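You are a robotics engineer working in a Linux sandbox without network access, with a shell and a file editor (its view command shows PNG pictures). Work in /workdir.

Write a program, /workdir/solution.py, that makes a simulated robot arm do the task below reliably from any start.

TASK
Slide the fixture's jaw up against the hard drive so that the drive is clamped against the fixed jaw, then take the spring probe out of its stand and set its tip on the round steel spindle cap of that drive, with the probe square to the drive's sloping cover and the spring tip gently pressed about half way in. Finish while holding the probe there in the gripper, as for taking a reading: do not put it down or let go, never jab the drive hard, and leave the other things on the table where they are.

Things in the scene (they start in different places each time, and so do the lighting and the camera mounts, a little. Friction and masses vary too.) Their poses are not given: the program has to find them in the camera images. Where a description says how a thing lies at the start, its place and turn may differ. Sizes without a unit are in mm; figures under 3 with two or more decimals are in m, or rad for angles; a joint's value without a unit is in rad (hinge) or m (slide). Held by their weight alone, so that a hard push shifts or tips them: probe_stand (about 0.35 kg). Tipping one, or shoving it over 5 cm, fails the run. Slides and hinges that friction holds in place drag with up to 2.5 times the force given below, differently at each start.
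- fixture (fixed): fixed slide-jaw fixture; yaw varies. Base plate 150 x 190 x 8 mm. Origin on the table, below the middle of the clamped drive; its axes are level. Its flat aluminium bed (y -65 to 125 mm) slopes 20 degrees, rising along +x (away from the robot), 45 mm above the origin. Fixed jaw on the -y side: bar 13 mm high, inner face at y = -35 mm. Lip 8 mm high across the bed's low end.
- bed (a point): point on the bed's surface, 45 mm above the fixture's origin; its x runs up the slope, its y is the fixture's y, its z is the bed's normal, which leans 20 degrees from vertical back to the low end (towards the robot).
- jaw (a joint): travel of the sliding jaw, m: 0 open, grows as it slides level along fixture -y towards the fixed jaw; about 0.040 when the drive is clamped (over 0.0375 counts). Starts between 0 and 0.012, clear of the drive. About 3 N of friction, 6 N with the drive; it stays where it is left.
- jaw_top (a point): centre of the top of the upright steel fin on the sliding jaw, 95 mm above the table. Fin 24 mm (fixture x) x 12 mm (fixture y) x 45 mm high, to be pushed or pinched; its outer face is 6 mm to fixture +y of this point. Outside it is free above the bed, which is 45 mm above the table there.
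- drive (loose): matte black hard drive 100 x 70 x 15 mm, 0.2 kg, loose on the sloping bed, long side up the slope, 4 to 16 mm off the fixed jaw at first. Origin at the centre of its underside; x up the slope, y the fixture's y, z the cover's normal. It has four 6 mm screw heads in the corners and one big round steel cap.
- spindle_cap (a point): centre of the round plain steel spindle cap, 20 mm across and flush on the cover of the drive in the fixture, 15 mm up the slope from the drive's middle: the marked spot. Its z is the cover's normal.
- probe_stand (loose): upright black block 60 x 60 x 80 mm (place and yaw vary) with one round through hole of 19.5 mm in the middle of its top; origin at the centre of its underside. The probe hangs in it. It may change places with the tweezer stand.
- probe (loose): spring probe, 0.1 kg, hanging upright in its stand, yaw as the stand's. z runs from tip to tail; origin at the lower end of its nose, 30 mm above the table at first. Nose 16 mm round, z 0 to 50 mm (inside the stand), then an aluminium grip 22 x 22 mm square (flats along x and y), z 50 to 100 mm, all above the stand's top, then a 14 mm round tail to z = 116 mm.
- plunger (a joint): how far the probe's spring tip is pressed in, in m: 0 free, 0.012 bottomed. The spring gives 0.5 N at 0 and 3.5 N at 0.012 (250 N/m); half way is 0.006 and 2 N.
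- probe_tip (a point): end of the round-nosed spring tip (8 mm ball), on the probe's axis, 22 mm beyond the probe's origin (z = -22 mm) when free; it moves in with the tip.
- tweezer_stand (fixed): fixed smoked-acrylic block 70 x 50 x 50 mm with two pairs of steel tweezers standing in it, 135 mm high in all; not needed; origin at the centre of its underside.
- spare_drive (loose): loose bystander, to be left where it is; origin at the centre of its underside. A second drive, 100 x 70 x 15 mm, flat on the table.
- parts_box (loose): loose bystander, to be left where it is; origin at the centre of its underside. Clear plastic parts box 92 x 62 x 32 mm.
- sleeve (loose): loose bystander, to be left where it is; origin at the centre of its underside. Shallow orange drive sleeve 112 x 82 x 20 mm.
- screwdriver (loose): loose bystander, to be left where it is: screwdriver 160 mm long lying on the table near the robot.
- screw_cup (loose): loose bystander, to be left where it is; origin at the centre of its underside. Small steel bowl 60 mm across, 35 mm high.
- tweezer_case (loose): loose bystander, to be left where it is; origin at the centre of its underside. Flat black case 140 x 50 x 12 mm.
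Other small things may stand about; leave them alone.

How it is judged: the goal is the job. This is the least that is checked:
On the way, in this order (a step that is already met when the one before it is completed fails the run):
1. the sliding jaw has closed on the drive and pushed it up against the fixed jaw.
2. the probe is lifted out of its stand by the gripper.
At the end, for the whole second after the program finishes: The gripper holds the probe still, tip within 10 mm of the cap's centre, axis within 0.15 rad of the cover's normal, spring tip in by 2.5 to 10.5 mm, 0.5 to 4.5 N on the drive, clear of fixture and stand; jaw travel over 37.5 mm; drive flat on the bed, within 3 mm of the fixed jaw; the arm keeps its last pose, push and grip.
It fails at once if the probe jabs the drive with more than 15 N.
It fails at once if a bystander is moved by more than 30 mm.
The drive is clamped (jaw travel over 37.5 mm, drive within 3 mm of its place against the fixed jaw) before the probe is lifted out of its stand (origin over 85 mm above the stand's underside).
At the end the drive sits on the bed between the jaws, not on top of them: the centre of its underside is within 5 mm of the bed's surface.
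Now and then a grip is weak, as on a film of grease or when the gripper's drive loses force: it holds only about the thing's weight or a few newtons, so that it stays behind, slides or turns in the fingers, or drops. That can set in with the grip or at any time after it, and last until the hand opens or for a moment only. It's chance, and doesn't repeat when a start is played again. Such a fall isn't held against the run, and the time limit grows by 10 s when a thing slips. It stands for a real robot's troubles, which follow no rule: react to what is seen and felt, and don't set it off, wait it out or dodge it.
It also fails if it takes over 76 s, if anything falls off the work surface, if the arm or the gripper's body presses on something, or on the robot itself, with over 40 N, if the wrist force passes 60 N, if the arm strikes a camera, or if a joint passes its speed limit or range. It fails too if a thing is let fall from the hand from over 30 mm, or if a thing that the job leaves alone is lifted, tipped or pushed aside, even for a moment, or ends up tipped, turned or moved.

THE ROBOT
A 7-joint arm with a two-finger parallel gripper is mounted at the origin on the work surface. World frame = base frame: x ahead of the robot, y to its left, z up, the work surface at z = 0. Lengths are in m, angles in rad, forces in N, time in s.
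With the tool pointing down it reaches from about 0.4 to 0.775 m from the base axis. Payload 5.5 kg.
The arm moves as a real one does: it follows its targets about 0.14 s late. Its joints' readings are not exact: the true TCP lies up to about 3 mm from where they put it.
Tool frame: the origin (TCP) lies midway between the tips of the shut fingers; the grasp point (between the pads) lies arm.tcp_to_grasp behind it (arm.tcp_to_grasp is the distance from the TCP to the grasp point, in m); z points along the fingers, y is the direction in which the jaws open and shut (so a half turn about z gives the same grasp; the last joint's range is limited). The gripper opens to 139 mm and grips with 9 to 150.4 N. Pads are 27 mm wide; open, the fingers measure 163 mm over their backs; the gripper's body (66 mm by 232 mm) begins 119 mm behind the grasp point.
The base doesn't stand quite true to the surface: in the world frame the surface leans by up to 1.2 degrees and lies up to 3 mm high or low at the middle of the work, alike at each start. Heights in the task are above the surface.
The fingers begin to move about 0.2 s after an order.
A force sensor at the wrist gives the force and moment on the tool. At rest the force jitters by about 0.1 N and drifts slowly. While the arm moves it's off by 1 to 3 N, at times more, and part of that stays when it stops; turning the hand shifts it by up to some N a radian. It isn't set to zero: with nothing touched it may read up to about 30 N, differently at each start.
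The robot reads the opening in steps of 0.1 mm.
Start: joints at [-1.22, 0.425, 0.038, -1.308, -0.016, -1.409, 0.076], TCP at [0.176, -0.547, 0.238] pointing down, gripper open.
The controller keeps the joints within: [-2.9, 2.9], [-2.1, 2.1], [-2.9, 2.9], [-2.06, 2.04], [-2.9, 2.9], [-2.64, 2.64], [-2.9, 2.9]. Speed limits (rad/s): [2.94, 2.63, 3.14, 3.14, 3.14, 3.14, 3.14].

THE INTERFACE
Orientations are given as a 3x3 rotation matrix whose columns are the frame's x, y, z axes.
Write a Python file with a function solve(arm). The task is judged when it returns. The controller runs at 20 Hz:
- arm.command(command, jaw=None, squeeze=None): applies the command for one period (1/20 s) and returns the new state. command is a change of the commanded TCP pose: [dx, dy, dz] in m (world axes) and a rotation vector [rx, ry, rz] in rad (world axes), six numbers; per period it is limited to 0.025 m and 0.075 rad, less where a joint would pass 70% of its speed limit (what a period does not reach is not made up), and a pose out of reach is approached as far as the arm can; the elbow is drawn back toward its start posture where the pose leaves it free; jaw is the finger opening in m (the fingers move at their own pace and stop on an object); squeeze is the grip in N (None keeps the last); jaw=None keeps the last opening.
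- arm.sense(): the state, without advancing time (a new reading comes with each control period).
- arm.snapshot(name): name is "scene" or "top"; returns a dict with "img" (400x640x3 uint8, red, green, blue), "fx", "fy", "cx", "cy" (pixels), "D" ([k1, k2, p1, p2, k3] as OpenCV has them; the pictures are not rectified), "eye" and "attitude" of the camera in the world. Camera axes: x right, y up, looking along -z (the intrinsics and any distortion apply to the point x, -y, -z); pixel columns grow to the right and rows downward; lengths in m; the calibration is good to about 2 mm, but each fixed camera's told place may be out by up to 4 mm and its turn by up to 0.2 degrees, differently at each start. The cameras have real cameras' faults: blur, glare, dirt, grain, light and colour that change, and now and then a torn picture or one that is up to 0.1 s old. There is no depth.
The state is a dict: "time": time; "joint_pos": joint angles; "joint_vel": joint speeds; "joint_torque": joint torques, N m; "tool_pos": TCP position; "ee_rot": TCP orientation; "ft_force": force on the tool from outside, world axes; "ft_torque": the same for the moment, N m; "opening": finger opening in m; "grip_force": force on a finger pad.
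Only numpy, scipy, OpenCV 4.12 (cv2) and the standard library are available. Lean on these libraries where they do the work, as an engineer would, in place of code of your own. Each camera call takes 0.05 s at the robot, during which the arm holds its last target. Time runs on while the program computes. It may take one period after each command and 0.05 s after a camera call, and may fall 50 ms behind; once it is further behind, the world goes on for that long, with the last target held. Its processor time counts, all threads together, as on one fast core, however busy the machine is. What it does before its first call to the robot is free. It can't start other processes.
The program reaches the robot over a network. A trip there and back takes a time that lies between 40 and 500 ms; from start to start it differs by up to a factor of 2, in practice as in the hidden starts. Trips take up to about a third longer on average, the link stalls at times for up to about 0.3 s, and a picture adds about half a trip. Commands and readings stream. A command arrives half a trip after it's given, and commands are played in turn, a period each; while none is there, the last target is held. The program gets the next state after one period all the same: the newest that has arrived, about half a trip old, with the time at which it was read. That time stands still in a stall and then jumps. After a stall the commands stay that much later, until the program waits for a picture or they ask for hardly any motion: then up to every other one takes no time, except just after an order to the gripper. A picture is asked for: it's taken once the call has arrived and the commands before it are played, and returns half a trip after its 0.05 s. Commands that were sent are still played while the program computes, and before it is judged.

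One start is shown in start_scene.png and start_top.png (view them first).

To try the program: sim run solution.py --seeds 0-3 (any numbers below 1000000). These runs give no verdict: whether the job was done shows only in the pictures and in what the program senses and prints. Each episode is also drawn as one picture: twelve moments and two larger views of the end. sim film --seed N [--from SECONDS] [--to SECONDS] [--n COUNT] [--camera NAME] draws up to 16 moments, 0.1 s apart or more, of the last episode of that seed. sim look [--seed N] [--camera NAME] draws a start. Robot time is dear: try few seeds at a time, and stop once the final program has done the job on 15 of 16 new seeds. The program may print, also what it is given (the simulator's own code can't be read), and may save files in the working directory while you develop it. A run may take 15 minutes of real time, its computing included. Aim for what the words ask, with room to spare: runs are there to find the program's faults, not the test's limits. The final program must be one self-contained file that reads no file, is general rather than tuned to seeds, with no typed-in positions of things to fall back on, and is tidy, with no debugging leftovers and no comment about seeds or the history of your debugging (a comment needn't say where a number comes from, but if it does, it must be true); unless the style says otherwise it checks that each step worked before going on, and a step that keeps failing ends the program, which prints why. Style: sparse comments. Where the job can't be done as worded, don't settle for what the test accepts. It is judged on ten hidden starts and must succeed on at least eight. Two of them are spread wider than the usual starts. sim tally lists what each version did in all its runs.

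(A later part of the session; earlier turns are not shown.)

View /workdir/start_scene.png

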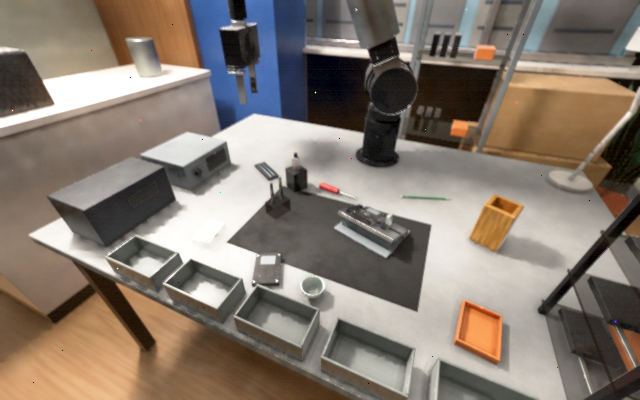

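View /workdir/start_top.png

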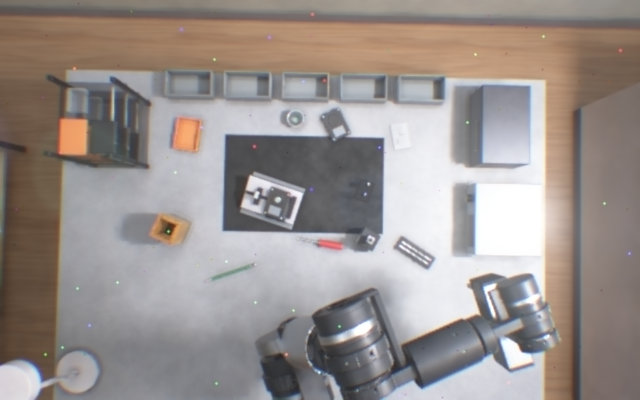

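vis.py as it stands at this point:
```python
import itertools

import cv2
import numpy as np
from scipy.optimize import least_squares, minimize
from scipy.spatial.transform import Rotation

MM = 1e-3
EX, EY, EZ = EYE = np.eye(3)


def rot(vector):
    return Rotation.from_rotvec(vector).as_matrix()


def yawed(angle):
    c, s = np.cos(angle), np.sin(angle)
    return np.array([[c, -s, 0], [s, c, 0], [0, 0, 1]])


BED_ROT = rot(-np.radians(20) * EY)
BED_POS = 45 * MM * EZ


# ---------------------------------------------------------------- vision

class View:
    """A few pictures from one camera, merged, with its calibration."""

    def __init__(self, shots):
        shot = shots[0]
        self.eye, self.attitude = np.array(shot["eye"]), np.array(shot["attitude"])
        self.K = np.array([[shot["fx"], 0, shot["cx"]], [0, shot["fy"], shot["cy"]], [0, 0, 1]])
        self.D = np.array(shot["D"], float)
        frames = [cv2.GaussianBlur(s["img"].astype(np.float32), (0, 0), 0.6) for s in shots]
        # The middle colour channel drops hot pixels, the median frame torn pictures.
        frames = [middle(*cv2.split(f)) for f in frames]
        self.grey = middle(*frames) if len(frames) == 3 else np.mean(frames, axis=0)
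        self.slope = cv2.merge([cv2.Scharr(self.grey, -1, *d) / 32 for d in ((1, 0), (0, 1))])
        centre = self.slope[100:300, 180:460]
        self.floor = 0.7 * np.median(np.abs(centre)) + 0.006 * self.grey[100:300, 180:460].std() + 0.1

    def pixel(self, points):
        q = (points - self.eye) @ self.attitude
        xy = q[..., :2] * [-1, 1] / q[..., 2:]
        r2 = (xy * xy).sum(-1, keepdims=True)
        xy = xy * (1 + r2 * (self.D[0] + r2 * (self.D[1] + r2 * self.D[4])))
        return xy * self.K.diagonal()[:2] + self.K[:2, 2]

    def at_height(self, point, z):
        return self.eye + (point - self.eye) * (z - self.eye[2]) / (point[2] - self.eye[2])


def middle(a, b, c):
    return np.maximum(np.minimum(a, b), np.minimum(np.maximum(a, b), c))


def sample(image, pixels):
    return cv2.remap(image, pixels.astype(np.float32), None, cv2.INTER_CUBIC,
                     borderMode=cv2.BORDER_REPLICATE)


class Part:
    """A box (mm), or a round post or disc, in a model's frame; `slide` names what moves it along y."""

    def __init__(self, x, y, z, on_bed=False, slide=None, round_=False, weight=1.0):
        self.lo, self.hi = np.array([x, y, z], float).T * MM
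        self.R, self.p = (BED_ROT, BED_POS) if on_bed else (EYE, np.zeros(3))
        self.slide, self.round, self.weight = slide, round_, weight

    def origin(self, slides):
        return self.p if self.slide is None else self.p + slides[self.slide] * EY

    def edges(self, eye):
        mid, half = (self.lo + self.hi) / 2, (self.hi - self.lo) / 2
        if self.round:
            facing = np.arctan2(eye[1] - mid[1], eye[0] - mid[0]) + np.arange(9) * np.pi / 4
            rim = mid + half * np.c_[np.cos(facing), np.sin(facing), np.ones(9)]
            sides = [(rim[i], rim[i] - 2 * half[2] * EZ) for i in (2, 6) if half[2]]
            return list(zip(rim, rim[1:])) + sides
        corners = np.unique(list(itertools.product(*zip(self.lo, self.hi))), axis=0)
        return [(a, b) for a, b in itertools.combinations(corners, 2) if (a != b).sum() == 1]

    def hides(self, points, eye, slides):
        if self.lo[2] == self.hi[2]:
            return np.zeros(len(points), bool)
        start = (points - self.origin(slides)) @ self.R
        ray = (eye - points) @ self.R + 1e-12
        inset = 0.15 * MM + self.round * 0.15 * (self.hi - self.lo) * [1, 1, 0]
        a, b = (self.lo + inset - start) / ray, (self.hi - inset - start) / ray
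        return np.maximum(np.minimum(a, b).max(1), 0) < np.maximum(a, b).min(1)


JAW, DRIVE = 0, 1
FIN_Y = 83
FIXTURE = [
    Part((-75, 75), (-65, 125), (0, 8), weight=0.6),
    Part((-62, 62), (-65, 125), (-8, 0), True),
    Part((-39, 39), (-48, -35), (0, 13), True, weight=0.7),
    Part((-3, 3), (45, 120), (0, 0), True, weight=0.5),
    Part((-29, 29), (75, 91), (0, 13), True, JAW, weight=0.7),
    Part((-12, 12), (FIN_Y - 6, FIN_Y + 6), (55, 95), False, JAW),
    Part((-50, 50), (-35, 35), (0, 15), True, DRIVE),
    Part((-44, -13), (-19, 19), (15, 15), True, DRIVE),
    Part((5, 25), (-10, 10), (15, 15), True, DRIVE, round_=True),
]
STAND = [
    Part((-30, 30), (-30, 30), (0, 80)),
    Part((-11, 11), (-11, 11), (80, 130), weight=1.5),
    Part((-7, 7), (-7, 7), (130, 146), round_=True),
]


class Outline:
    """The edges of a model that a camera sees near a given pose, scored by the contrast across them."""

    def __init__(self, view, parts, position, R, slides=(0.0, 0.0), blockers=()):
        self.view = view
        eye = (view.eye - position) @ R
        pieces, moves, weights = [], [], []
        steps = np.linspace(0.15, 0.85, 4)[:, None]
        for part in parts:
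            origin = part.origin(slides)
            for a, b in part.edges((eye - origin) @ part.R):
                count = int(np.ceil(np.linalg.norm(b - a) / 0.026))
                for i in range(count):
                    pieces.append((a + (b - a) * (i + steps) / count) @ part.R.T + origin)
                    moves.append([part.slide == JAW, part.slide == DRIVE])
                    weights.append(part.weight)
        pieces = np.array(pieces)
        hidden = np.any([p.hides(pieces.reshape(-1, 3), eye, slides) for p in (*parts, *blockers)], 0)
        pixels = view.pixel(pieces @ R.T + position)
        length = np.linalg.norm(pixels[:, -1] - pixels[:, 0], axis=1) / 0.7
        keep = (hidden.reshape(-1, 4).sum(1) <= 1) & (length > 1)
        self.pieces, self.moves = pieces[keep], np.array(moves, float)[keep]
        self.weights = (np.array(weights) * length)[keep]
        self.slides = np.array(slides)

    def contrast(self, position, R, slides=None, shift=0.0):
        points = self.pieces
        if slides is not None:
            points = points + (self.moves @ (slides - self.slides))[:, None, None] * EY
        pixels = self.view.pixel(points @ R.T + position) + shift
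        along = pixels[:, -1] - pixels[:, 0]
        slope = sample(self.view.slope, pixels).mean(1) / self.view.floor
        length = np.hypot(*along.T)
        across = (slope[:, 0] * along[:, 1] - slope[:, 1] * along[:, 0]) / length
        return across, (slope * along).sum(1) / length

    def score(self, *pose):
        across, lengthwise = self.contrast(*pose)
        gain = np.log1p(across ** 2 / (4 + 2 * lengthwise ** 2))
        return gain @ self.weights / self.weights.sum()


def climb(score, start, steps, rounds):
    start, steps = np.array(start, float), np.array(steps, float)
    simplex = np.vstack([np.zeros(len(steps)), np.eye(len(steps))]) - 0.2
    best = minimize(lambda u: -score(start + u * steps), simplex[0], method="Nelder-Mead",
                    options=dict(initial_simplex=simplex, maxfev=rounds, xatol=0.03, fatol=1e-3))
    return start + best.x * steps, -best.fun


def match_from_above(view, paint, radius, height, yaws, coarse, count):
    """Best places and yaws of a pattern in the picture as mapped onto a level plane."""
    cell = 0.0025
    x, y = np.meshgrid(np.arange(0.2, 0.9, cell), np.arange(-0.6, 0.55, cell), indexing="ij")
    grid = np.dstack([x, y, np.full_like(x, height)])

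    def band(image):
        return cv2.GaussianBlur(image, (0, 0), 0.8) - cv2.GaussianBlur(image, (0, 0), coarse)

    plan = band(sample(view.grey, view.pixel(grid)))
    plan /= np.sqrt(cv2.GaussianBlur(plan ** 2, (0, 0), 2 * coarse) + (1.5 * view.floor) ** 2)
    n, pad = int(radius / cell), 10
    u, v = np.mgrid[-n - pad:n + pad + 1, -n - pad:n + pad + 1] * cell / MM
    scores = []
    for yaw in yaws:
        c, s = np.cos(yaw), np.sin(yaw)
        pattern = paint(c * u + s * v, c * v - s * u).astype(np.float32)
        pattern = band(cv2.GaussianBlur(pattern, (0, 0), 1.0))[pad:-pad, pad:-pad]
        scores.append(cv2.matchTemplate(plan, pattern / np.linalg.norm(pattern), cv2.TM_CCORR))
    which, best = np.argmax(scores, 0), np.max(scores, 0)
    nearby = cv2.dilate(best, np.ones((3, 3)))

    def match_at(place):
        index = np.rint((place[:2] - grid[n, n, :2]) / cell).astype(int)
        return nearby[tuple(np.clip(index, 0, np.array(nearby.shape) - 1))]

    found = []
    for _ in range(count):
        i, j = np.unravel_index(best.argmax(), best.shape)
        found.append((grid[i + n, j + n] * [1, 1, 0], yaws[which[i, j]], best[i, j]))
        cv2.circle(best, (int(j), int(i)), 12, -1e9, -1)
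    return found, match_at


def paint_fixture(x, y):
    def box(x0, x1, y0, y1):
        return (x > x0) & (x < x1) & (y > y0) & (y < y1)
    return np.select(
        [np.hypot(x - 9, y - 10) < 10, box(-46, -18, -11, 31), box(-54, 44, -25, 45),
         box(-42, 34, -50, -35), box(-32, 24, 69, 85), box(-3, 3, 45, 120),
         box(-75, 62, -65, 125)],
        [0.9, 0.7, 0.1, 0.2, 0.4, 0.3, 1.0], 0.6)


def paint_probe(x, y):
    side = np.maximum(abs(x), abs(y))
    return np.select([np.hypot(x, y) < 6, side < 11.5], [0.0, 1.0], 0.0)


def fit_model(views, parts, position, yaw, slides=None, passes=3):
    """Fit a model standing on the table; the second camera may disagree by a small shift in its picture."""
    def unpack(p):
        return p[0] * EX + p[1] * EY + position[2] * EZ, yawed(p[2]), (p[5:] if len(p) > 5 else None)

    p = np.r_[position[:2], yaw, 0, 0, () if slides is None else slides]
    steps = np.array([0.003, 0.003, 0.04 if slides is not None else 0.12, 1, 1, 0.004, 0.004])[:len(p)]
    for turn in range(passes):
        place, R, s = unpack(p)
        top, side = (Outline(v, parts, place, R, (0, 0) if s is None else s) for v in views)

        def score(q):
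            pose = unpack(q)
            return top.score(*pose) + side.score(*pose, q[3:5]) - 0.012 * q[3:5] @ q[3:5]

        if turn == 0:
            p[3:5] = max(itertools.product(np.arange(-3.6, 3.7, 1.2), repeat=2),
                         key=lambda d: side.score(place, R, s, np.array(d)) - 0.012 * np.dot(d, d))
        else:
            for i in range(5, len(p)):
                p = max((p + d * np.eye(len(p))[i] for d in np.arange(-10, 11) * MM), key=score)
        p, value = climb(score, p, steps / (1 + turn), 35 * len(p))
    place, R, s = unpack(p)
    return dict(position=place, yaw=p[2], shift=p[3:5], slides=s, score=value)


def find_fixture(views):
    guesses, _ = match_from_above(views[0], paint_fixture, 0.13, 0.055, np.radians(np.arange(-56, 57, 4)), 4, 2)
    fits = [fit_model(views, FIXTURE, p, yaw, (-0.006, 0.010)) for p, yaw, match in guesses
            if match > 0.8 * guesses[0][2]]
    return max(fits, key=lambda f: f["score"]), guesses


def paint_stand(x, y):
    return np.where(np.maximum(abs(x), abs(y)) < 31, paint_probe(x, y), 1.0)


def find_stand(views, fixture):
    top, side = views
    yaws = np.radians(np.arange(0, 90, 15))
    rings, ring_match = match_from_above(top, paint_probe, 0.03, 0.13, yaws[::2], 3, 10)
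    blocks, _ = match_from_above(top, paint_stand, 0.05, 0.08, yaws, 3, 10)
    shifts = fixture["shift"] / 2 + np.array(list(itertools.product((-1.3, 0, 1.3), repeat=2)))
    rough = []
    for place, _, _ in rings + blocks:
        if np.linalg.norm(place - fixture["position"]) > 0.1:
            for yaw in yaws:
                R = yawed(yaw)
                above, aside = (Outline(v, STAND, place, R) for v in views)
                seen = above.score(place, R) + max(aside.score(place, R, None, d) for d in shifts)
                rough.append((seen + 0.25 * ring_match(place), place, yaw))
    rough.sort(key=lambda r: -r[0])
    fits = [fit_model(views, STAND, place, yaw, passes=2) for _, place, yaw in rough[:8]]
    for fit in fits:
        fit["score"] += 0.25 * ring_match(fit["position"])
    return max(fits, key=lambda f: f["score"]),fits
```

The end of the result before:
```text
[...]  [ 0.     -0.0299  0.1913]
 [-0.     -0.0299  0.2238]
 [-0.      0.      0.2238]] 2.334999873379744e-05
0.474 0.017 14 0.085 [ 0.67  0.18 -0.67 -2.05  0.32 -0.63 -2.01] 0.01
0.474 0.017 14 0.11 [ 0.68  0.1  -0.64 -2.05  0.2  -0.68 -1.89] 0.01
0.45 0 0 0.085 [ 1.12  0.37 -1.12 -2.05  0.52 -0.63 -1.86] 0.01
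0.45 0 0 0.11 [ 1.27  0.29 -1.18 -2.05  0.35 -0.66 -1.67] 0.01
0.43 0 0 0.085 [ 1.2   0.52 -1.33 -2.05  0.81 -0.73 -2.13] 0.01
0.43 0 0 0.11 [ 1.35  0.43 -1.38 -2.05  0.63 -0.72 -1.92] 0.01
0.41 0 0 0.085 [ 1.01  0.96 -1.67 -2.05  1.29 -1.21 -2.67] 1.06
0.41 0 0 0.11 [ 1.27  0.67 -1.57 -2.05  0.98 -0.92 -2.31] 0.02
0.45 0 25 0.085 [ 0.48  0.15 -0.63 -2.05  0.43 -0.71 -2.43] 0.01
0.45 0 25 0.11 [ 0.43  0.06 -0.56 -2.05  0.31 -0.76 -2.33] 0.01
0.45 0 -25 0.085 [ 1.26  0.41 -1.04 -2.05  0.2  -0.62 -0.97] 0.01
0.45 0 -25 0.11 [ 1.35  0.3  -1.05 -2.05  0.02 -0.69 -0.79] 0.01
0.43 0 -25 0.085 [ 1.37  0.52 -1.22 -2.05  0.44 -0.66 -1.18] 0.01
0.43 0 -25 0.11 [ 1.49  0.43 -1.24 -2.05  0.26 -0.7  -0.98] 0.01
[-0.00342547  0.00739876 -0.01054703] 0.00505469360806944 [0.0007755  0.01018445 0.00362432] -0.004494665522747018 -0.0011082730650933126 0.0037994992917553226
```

```bash
cd /workdir; python3 - <<'E'
s=open('vis.py').read()
s=s.replace('''    return max(fits, key=lambda f: f["score"]), guesses''','''    return max(fits, key=lambda f: f["score"])''').replace('''    return max(fits, key=lambda f: f["score"]),fits''','''    return max(fits, key=lambda f: f["score"])''')
s=s.replace('''    def at_height(self, point, z):
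        return self.eye + (point - self.eye) * (z - self.eye[2]) / (point[2] - self.eye[2])

''','').replace("\n\n\n\ndef","\n\n\ndef").replace("self.K[:2, 2]\n\ndef","self.K[:2, 2]\n\n\ndef")
open('vis.py','w').write(s)
E
cat > ctl.py <<'E'


def triangulate(views, fixture, stand, felt=None):
    """Places of fixture and stand, solved together with the cameras' mounting errors and any felt place."""
    marks = [yawed(fixture["yaw"]) @ [0, 0.02, 0.05], 0.09 * EZ]
    start = np.array([fixture["position"], stand["position"]])
    seen = np.array([views[0].pixel(start + marks),
                     views[1].pixel(start + marks) + [fixture["shift"], stand["shift"]]])
    apart = np.linalg.norm(start[0] - start[1])

    def residuals(p):
        places, mounts = start + p[:6].reshape(2, 3), p[6:].reshape(2, 2, 3)
        out = [(mounts / [[0.0025], [0.002]]).ravel(),
               [places[0, 2] / 0.004, (places[1, 2] - places[0, 2]) / (0.012 * apart)]]
        for view, (move, turn), pixels, noise in zip(views, mounts, seen, (0.3, 0.6)):
            points = (places + marks - view.eye - move) @ rot(turn) + view.eye
            out.append((view.pixel(points) - pixels).ravel() / noise)
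        if felt is not None:
            out.append((places[0] - felt)[:2] / 0.0007)
        return np.concatenate(out)

    return start + least_squares(residuals, np.zeros(18), x_scale=MM).x[:6].reshape(2, 3)


# ---------------------------------------------------------------- motion

class Failure(Exception):
    pass


def down(yaw):
    return yawed(yaw) @ np.diag([1.0, -1.0, -1.0])


def nearest_turn(yaw, period, wanted):
    return yaw + period * np.round((wanted - yaw) / period)


def bearing(point):
    return np.arctan2(point[1], point[0])


def turn_between(a, b):
    return Rotation.from_matrix(b @ a.T).as_rotvec()


class Robot:
    def __init__(self, arm):
        self.arm = arm
        self.state = arm.sense()
        self.history = [self.state]
        self.p, self.R = np.array(self.state["tool_pos"]), np.array(self.state["ee_rot"])

    def step(self, p=None, R=None, **grip):
        p, R = self.p if p is None else p, self.R if R is None else R
        self.state = self.arm.command(np.r_[p - self.p, turn_between(self.R, R)], **grip)
        self.p, self.R = p, R
        if self.state["time"] > self.history[-1]["time"]:
            self.history.append(self.state)

    def recent(self, key, count):
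        return np.array([s[key] for s in self.history[-count:]])

    def wait(self, readings):
        goal = len(self.history) + readings
        while len(self.history) < goal:
            self.step()

    def mean(self, key, readings=6):
        self.wait(readings)
        return self.recent(key, readings).mean(0)

    def glide(self, p, R=None, speed=0.25, **grip):
        """Smooth move; long ones swing round the base so as to stay in reach."""
        p0, R0 = self.p, self.R
        turn = np.zeros(3) if R is None else turn_between(R0, R)
        distance = np.linalg.norm(p - p0)
        swing = bearing(p) - bearing(p0) if distance > 0.15 else 0.0
        seconds = max(distance / speed, np.linalg.norm(turn) / 0.85, 2.5 * np.sqrt(distance), 0.2)
        for u in np.linspace(0, 1, int(20 * seconds) + 1)[1:]:
            u = u * u * (3 - 2 * u)
            self.step(yawed(u * swing) @ (p0 + u * (p @ yawed(swing) - p0)), rot(u * turn) @ R0, **grip)
            grip = {}

    def settle(self):
        for waited in range(40):
            self.wait(1)
            still = np.ptp(self.recent("tool_pos", 4), axis=0).max() < 0.3 * MM
            there = np.linalg.norm(self.state["tool_pos"] - self.p) < 1.2 * MM
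            if still and waited >= (4 if there else 14):
                return

    def go(self, p, R=None, **options):
        """Move in free space, and make up for whatever the controller did not reach."""
        R = self.R if R is None else R
        for _ in range(3):
            self.glide(p, R, **options)
            self.settle()
            miss = np.linalg.norm(self.state["tool_pos"] - p)
            if miss < 1.2 * MM and np.linalg.norm(turn_between(self.state["ee_rot"], R)) < 0.01:
                return
            self.p, self.R = np.array(self.state["tool_pos"]), np.array(self.state["ee_rot"])
        if miss > 4 * MM:
            raise Failure(f"the arm stops {miss / MM:.0f} mm short of {np.round(p, 3)}")

    def open(self, width):
        self.step(jaw=width)
        for _ in range(50):
            if self.state["opening"] > width - 3 * MM:
                return
            self.wait(1)
        raise Failure("the fingers do not open")

    def close(self, squeeze, speed, drift=0.0):
        """Shut the fingers gradually until they stall; the hand moves by `drift` meanwhile."""
        start, p0 = self.state["opening"], self.p
        count = int(20 * start / speed) + 1
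        for i in range(1, count + 30):
            self.step(p0 + drift * min(i / 10, 1), jaw=max(start * (1 - i / count), 0.0), squeeze=squeeze)
            stalled = np.ptp(self.recent("opening", 5)) < 0.25 * MM
            if stalled and (self.state["grip_force"] > 0.8 * squeeze or self.state["opening"] < 2 * MM):
                break

    def look(self, name, count):
        return View([self.arm.snapshot(name) for _ in range(count)])


# ---------------------------------------------------------------- the job

TRAVEL_Z = 0.19
FIN_CLAMPED_Y = (FIN_Y - 40) * MM
CAP = BED_POS + BED_ROT @ [15 * MM, 0, 15 * MM]
GRIP_Z = 0.104
GRIP_TO_TIP = GRIP_Z - 0.008
PRELOAD, STIFFNESS, DEPTH = 0.5, 250.0, 0.006


class Job:
    def __init__(self, arm):
        self.robot = Robot(arm)
        self.tcp_to_grasp = arm.tcp_to_grasp

    def survey(self):
        for _ in range(3):
            self.views = [self.robot.look(name, 3) for name in ("top", "scene")]
            self.fixture = find_fixture(self.views)
            self.stand = find_stand(self.views, self.fixture)
            if self.fixture["score"] > 3.0 and self.stand["score"] > 5.5:
                break
        else:
            raise Failure("cannot make out the fixture and the probe in the pictures")
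        self.origin, self.foot = triangulate(self.views, self.fixture, self.stand)
        self.axes = yawed(self.fixture["yaw"])
        self.across_yaw = nearest_turn(self.fixture["yaw"] + np.pi / 2, np.pi, bearing(self.origin) - 0.25)

    def on_fixture(self, x, y, z):
        return self.origin + self.axes @ [x, y, z]

    def push_jaw(self):
        """One closing finger pushes the fin, so the grip limits the force. Returns the fin's final y."""
        robot, along = self.robot, self.axes[:, 1]
        robot.glide(self.on_fixture(0, 0.035, TRAVEL_Z), down(self.fixture["yaw"]), jaw=0.139)
        robot.go(self.on_fixture(0, 0.035, 0.125))
        robot.go(self.on_fixture(0, 0.035, 0.081), speed=0.06)
        free = robot.mean("ft_force", 3)
        for squeeze in (11, 14):
            robot.close(squeeze, 0.06, -0.010 * along * (squeeze == 11))
            push = (robot.mean("ft_force", 3) - free) @ along
            fin_y = (robot.state["tool_pos"] - self.origin) @ along + robot.state["opening"] / 2 - 0.006
            print(f"jaw stopped at {(FIN_Y * MM - fin_y) / MM:.1f} mm under {push:.1f} N")
            if push > 17 and abs(fin_y - FIN_CLAMPED_Y) < 0.009:
                robot.open(robot.state["opening"] + 0.02)
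                return fin_y
        raise Failure("the jaw does not close on the drive")

    def feel_fin(self, fin_y):
        """A light pinch across the fin gives its x."""
        robot, up_slope = self.robot, self.axes[:, 0]
        robot.go(self.on_fixture(0, fin_y + 0.002, 0.084), down(self.across_yaw), jaw=0.052)
        free = robot.mean("ft_force", 2)
        robot.close(9, 0.08)
        pull = (robot.mean("ft_force", 2) - free) @ up_slope
        slack = robot.state["opening"] - 0.024
        fin_x = (robot.state["tool_pos"] - self.origin) @ up_slope + np.sign(pull) * max(slack, 0) / 2
        robot.open(0.05)
        if not -0.002 < slack < 0.016:
            raise Failure("the fin is not between the fingers")
        return fin_x

    def clamp(self):
        fin_y = self.push_jaw()
        fin_x = self.feel_fin(fin_y)
        felt = self.on_fixture(fin_x, fin_y - FIN_CLAMPED_Y, 0)
        print("felt", (felt - self.origin).round(4), (felt - self.fixture["position"]).round(4))
        self.origin, self.foot = triangulate(self.views, self.fixture, self.stand, felt)
        print("places", self.origin.round(4), self.foot.round(4), (self.foot - self.stand["position"]).round(4))
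        self.robot.glide(np.r_[self.robot.p[:2], TRAVEL_Z])

    def pick(self):
        robot = self.robot
        wanted = self.across_yaw + bearing(self.foot) - bearing(self.origin)
        wanted = 0.6 * wanted + 0.4 * bearing(self.foot)
        R = down(nearest_turn(self.stand["yaw"], np.pi / 2, wanted))
        grasp = self.foot + (GRIP_Z - self.tcp_to_grasp) * EZ
        robot.go(self.foot + TRAVEL_Z * EZ, R, jaw=0.055)
        robot.look("scene", 3), robot.look("top", 1)
        robot.go(grasp, speed=0.08)
        free = robot.mean("ft_force", 3)
        robot.close(40, 0.04)
        print("grasp", robot.state["opening"], robot.state["grip_force"], ((robot.mean("ft_force", 3) - free) @ R).round(2))
        robot.go(grasp + 0.095 * EZ, speed=0.07)
        print("lifted", robot.state["opening"], robot.state["grip_force"], ((robot.mean("ft_force", 3) - free) @ R).round(2))
        robot.look("scene", 1)

    def press(self):
        robot = self.robot
        tilt = self.axes @ BED_ROT @ self.axes.T
        normal, R = tilt[:, 2], tilt @ down(self.across_yaw)
        touch = self.on_fixture(*CAP) + (GRIP_TO_TIP - self.tcp_to_grasp) * normal
        here = robot.p[:2]
        robot.glide(np.r_[here * min(1, 0.71 / np.linalg.norm(here)), 0.27])
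        robot.glide(np.r_[touch[:2], 0.27], R)
        robot.go(touch + 0.04 * normal)
        robot.look("scene", 3)
        free = robot.mean("ft_force") @ normal
        first = len(robot.history)
        while robot.recent("ft_force", 3).mean(0) @ normal - free < 1.0:
            if (robot.p - touch) @ normal < -0.025:
                raise Failure("no contact")
            lead = (robot.state["tool_pos"] - robot.p) @ normal
            robot.step(robot.p - normal * (0.4 * MM if lead < 4.5 * MM else 0))
        robot.settle()
        force = robot.mean("ft_force") @ normal - free
        depth = (force - PRELOAD) / STIFFNESS
        print("contact", ((robot.state["tool_pos"] - touch) @ normal + depth) / MM, force)
        robot.glide(robot.p + (depth - DEPTH) * normal, speed=0.01)
        robot.settle()
        print("final", (robot.mean("ft_force") - 0) @ normal - free, robot.state["time"])
        robot.look("scene", 3)


def solve(arm):
    job = Job(arm)
    try:
        job.survey()
        job.clamp()
        job.pick()
        job.press()
    except Failure as why:
        print("stopped:", why)
E
cat > wrap.py <<'E'


import pickle as _pk, os as _os, time as _tm
_solve = solve
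class _Spy:
    def __init__(s, arm): s.a=arm; s.log=[]; s.shots=[]; s.tcp_to_grasp=arm.tcp_to_grasp
    def sense(s): return s.a.sense()
    def command(s,c,**k):
        r=s.a.command(c,**k); s.log.append(dict(r,c=c,k=k)); return r
    def snapshot(s,n):
        r=s.a.snapshot(n); s.shots.append((n,r,len(s.log))); return r
_Job=Job; _jobs=[]
def Job(arm):
    j=_Job(arm); _jobs.append(j); return j
def solve(arm):
    s=_Spy(arm)
    try: _solve(s)
    finally:
        j=_jobs[-1]; d={k:v for k,v in j.__dict__.items() if k not in('robot','views')}
        name='%.3f_%.3f'%tuple(j.fixture['position'][:2])
        _pk.dump((s.log,s.shots,d),open(f'/workdir/runs/{name}.pkl','wb')); print('saved',name)
E
mkdir -p runs; cat > mk.sh <<'E'
cat vis.py ctl.py > solution.py; cat solution.py wrap.py > dev.py
E
sh mk.sh; time sim run dev.py --seeds 0-2
```

```text
seed 0: ran (41.88 s, 0.86 s of it while the program computed)
  peaks (forces smoothed over 0.04 s; joint_speed as a share of its limit): {'wrist_N': 23.77, 'joint_speed': 0.37}
  printed:
    jaw stopped at 37.5 mm under 21.9 N
    felt [0.002 0.002 0.   ] [0.0006 0.0016 0.0024]
    places [ 0.6598 -0.0331  0.0033] [ 0.3927 -0.418   0.0059] [0.0013 0.0021 0.0059]
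    grasp 0.02178 39.59807303734124 [-0.08  1.17 -1.51]
    lifted 0.02178 39.59684830158949 [-0.2   0.43  1.2 ]
    contact -0.9575493582203408 1.5617820344104505
    final 2.122310325455862 39.675
    saved 0.659_-0.035
seed 1: ran (42.85 s, 0.9 s of it while the program computed)
  peaks (forces smoothed over 0.04 s; joint_speed as a share of its limit): {'wrist_N': 25.87, 'joint_speed': 0.39}
  printed:
    jaw stopped at 37.2 mm under 21.6 N
    felt [0.0015 0.0034 0.    ] [ 0.0079 -0.0011 -0.0024]
    places [ 0.6328  0.192  -0.0021] [ 5.438e-01 -1.614e-01  4.000e-04] [ 0.0068 -0.0021  0.0004]
    grasp 0.02178 39.92844521999359 [-0.12 -0.17 -0.71]
    lifted 0.02178 39.92684841156006 [ 0.22 -0.13  1.26]
    contact -0.40403090952760395 2.1323621164979314
    final 2.045159984891818 40.3417
    saved 0.625_0.193
seed 2: ran (43.58 s, 0.83 s of it while the program computed)
  peaks (forces smoothed over 0.04 s; joint_speed as a share of its limit): {'wrist_N': 23.87, 'joint_speed': 0.37}
  printed:
    jaw stopped at 39.3 mm under 21.9 N
    felt [-0.0003  0.0008  0.    ] [-0.0009  0.0036 -0.0009]
    places [ 0.5846  0.0661 -0.0009] [ 0.4521 -0.4022  0.0017] [-0.0015  0.0042  0.0017]
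    grasp 0.021912 39.70867037773132 [-0.04  1.81 -1.6 ]
    lifted 0.021912 39.69846725463867 [0.02 0.12 1.55]
    contact -2.223596235711401 1.9804275468835089
    final 1.9474564274040453 41.075
    saved 0.586_0.062
seed 0 drawn, picture: /workdir/pics/film_28_0.png
seed 1 drawn, picture: /workdir/pics/film_28_1.png
seed 2 drawn, picture: /workdir/pics/film_28_2.png
3 run

real	0m22.543s
user	0m0.020s
sys	0m0.000s
```

View /workdir/pics/film_28_1.png

```bash
cd /workdir; cat > a2.py <<'E'
from solution import *
import pickle,glob,sys,os
T=[]
for fn in sorted(glob.glob('runs/*'),key=os.path.getmtime)[-int(sys.argv[1]):]:
    log,shots,d=pickle.load(open(fn,'rb'));cap=d['origin']+d['axes']@CAP;row=[]
    for sl in (slice(6,9),slice(-6,-3),slice(-3,None)):
        v=View([s[1] for s in shots[sl]]);c=v.pixel(cap+.035*EZ).astype(int)-35
        im=np.mean([s[1]['img'] for s in shots[sl]],0)[c[1]:c[1]+70,c[0]:c[0]+70];im=(im-im.min())/(np.percentile(im,98)-im.min())
        row.append(cv2.resize(im*255,None,fx=8,fy=8,interpolation=cv2.INTER_CUBIC)[...,::-1].clip(0,255).astype(np.uint8))
    T.append(np.hstack(row))
cv2.imwrite('pics/a.png',np.vstack(T))
E
python3 a2.py 3
```

View /workdir/pics/a.png

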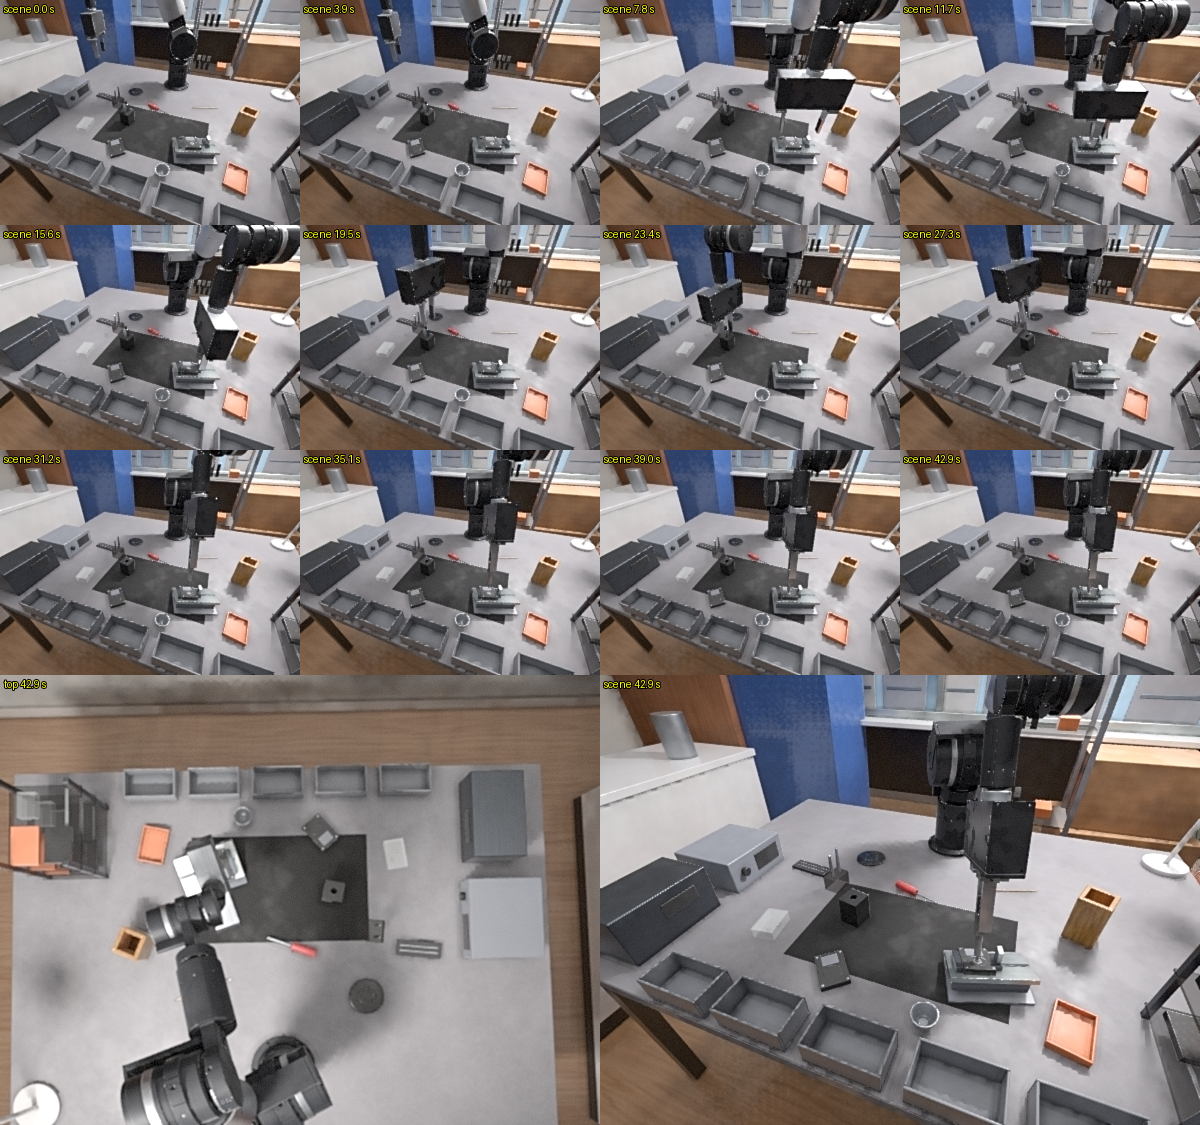

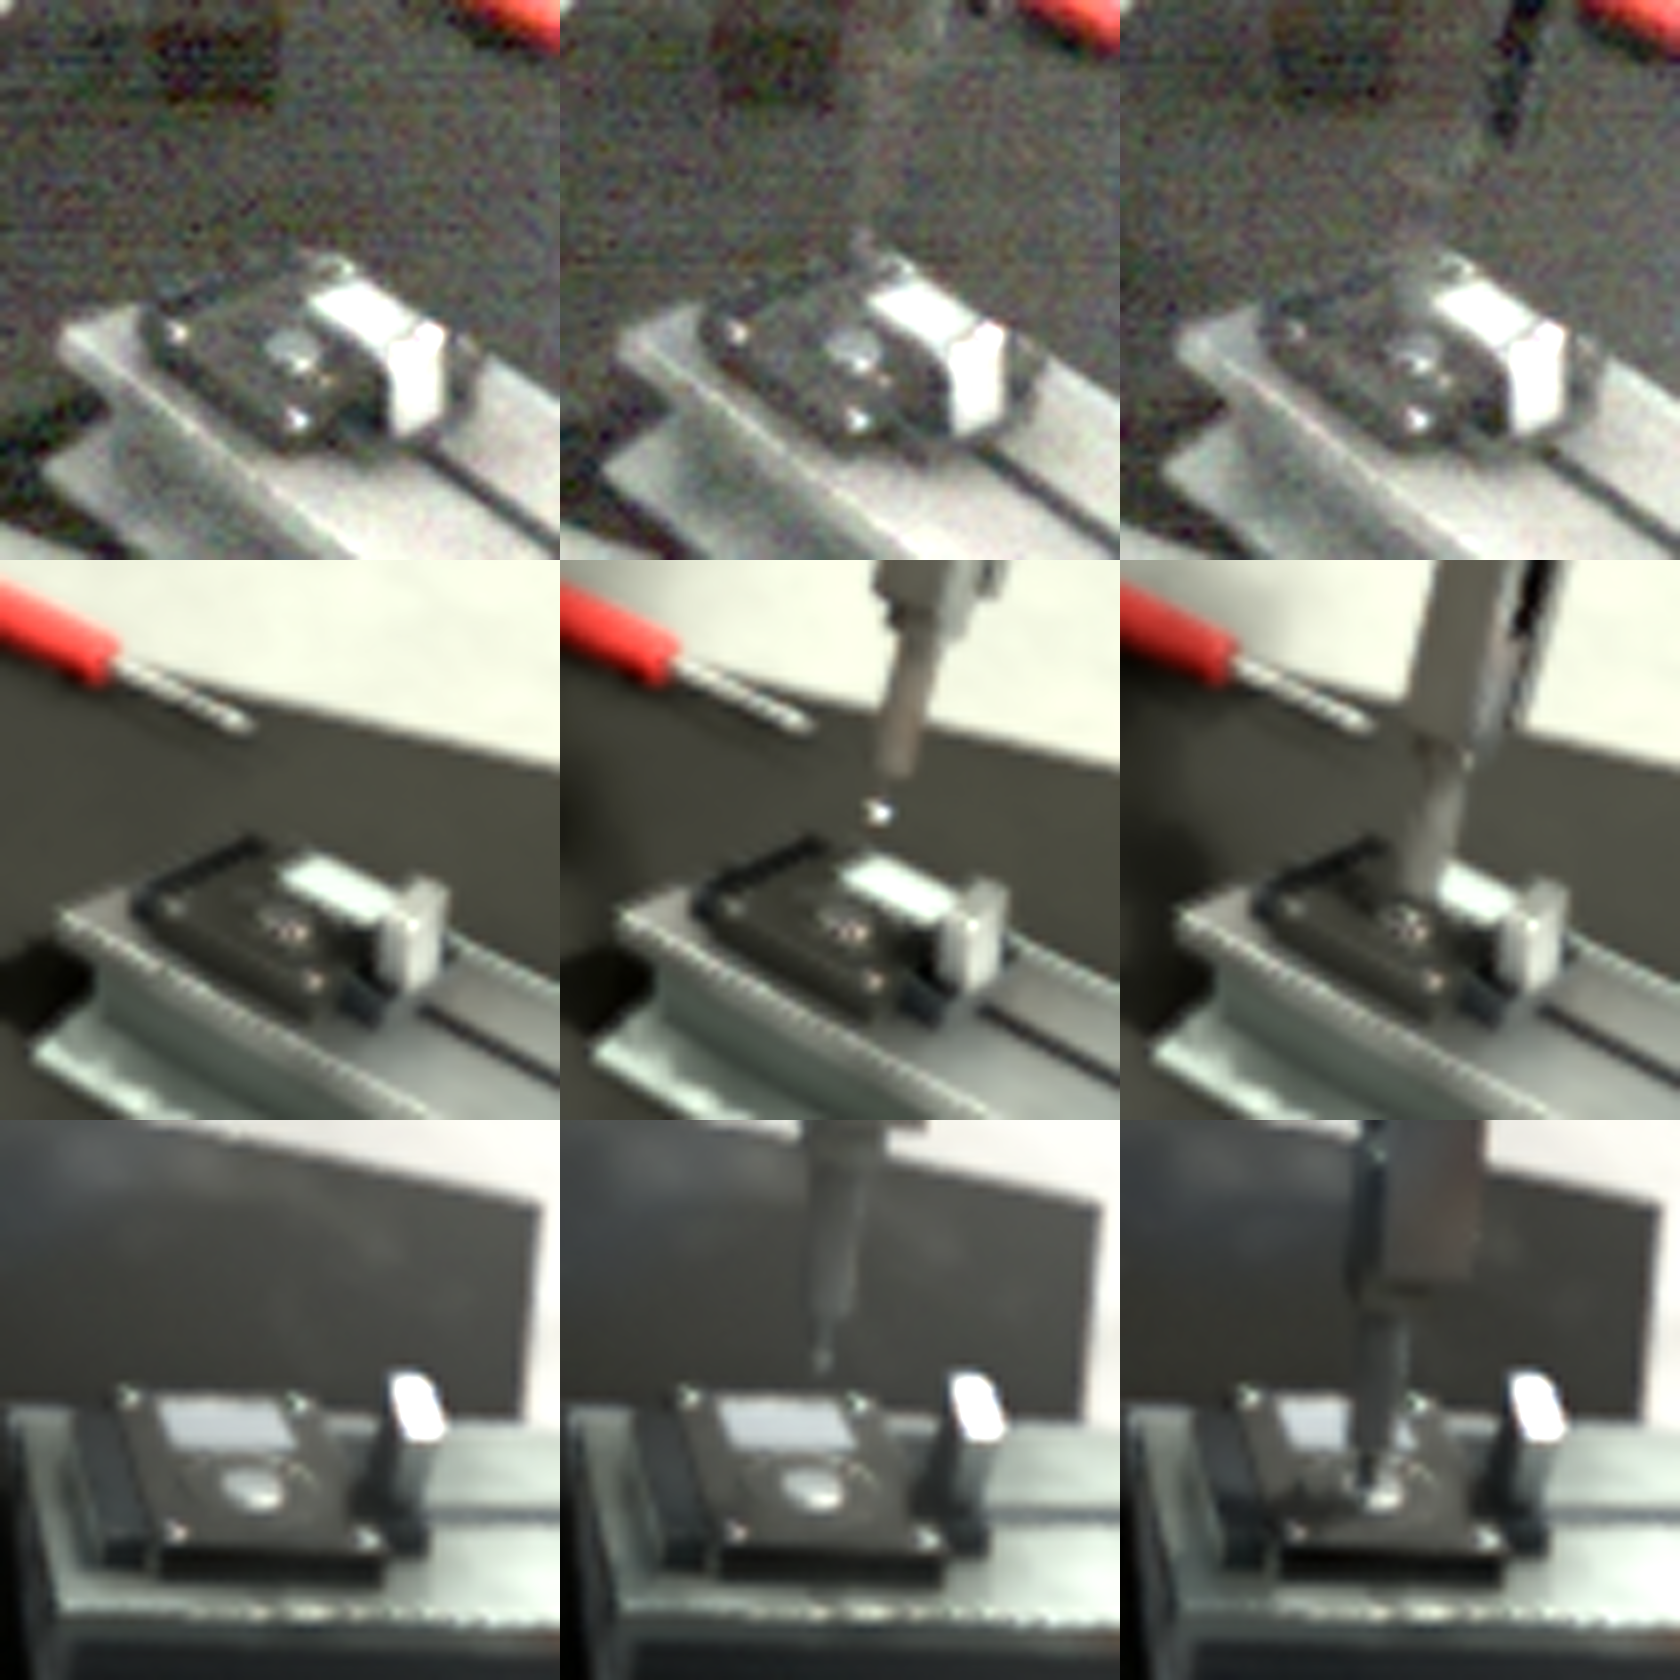

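```bash
cd /workdir; for s in 14 18 20 17 21 11 5 9; do sim run dev.py --seeds $s | grep -v -e drawn -e '1 run'; done
```

```text
seed 14: ran (42.45 s, 0.82 s of it while the program computed)
  peaks (forces smoothed over 0.04 s; joint_speed as a share of its limit): {'wrist_N': 27.32, 'joint_speed': 0.56}
  printed:
    jaw stopped at 38.7 mm under 21.6 N
    felt [0.0019 0.0018 0.    ] [ 0.0026  0.0016 -0.0021]
    places [ 0.4764  0.0184 -0.0014] [ 0.4488 -0.23   -0.0031] [ 0.0023  0.0016 -0.0031]
    grasp 0.02178 39.999167919158936 [0.27 1.1  0.27]
    lifted 0.02178 39.99912679195404 [ 0.12 -0.09  1.19]
    contact -4.386984233482786 1.8487021352683821
    final 1.9086331271817873 40.0167
    saved 0.474_0.017
seed 18: ran (42.92 s, 0.85 s of it while the program computed)
  peaks (forces smoothed over 0.04 s; joint_speed as a share of its limit): {'wrist_N': 26.11, 'joint_speed': 0.37}
  printed:
    jaw stopped at 37.6 mm under 22.0 N
    felt [0.0001 0.0025 0.    ] [ 0.0034  0.0018 -0.003 ]
    places [ 0.4607  0.1838 -0.0031] [ 0.4291 -0.2071 -0.0024] [ 0.0029  0.001  -0.0024]
    grasp 0.021912 39.67313412576914 [ 0.27  1.34 -0.43]
    lifted 0.021912 39.66672319918871 [-0.25  0.1   0.97]
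    contact -2.8258130810224187 1.8504578021489775
    final 1.8089332274390075 40.425
    saved 0.457_0.182
seed 20: ran (43.89 s, 0.78 s of it while the program computed)
  peaks (forces smoothed over 0.04 s; joint_speed as a share of its limit): {'wrist_N': 27.09, 'joint_speed': 0.59}
  printed:
    jaw stopped at 32.7 mm under 21.9 N
    felt [0.0033 0.0073 0.    ] [ 0.0041  0.008  -0.0028]
    places [ 0.489  -0.0161 -0.0011] [ 0.6037 -0.2335 -0.0008] [ 0.0032  0.0078 -0.0008]
    grasp 0.021912 39.7799026966095 [ 0.03  0.22 -0.04]
    lifted 0.021912 39.778586626052856 [-0.02 -0.04  0.82]
    contact -0.5419508269074785 1.8733066197760901
    final 2.1539713382686867 41.3333
    saved 0.485_-0.024
seed 17: ran (46.24 s, 0.83 s of it while the program computed)
  peaks (forces smoothed over 0.04 s; joint_speed as a share of its limit): {'wrist_N': 23.06, 'joint_speed': 0.37}
  printed:
    jaw stopped at 38.8 mm under 21.8 N
    felt [0.0017 0.001  0.    ] [ 0.0081 -0.0016 -0.0025]
    places [ 0.5998  0.1135 -0.002 ] [ 0.5625 -0.4244  0.0024] [ 0.0071 -0.0017  0.0024]
    grasp 0.02178 39.85842704772949 [ 0.55  0.66 -0.43]
    lifted 0.02178 39.85866844654083 [-0.07  0.14  1.  ]
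    contact -1.8553000914711906 1.9192264974395021
    final 1.979928026616392 43.7417
    saved 0.592_0.115
seed 21: ran (45.32 s, 0.82 s of it while the program computed)
  peaks (forces smoothed over 0.04 s; joint_speed as a share of its limit): {'wrist_N': 24.96, 'joint_speed': 0.37}
  printed:
    jaw stopped at 39.0 mm under 22.0 N
    felt [-0.0012  0.0014  0.    ] [-0.0027 -0.0022  0.0004]
    places [ 6.178e-01  2.240e-01 -1.000e-04] [ 0.5761 -0.4242  0.0018] [-0.0028 -0.0016  0.0018]
    grasp 0.02178 39.70213769003749 [-0.28  1.07 -1.37]
    lifted 0.02178 39.700979283079505 [-0.    0.29  1.09]
    contact -4.758071363767414 1.8149532725730713
    final 1.944666982608474 42.9333
    saved 0.620_0.226
seed 11: ran (42.88 s, 0.82 s of it while the program computed)
  peaks (forces smoothed over 0.04 s; joint_speed as a share of its limit): {'wrist_N': 26.23, 'joint_speed': 0.37}
  printed:
    jaw stopped at 33.2 mm under 22.4 N
    felt [0.0054 0.0053 0.    ] [ 0.0093  0.0053 -0.0024]
    places [ 6.424e-01  8.870e-02 -4.000e-04] [ 3.757e-01 -4.431e-01  4.000e-04] [0.0078 0.0051 0.0004]
    grasp 0.021912 39.643409214913845 [-0.1   1.66 -1.84]
    lifted 0.021912 39.6340911090374 [ 0.1  -0.23  1.27]
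    contact -2.824972558414692 1.7357698270085875
    final 1.762259643042973 40.625
    saved 0.633_0.084
seed 5: ran (43.57 s, 0.82 s of it while the program computed)
  peaks (forces smoothed over 0.04 s; joint_speed as a share of its limit): {'wrist_N': 25.9, 'joint_speed': 0.37}
  printed:
    jaw stopped at 33.6 mm under 22.1 N
    felt [-0.0006  0.0066  0.    ] [ 0.0038  0.0051 -0.0014]
    places [ 0.4852  0.2159 -0.002 ] [ 0.6025 -0.1134 -0.0008] [ 0.0039  0.003  -0.0008]
    grasp 0.021912 39.73022818565369 [ 0.02  1.73 -1.09]
    lifted 0.021912 39.72139656543732 [ 0.05 -0.13  0.95]
    contact -1.9663621652955698 2.397571736959816
    final 2.1807389507143076 41.2083
    saved 0.481_0.211
seed 9: ran (46.59 s, 0.82 s of it while the program computed)
  peaks (forces smoothed over 0.04 s; joint_speed as a share of its limit): {'wrist_N': 24.36, 'joint_speed': 0.39}
  printed:
    jaw stopped at 37.6 mm under 21.7 N
    felt [-0.0035  0.0018  0.    ] [-0.0036  0.0032 -0.0009]
    places [ 0.51    0.1398 -0.0019] [ 0.4394 -0.4235  0.0021] [-0.0036  0.0032  0.0021]
    grasp 0.02178 39.714205597992986 [-0.   -1.26 -0.76]
    lifted 0.021912 14.93608832359314 [-0.24 -0.06  1.03]
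    contact 0.29504486548927006 2.015937437152854
    final 2.0307301528060475 43.8833
    saved 0.513_0.137
```

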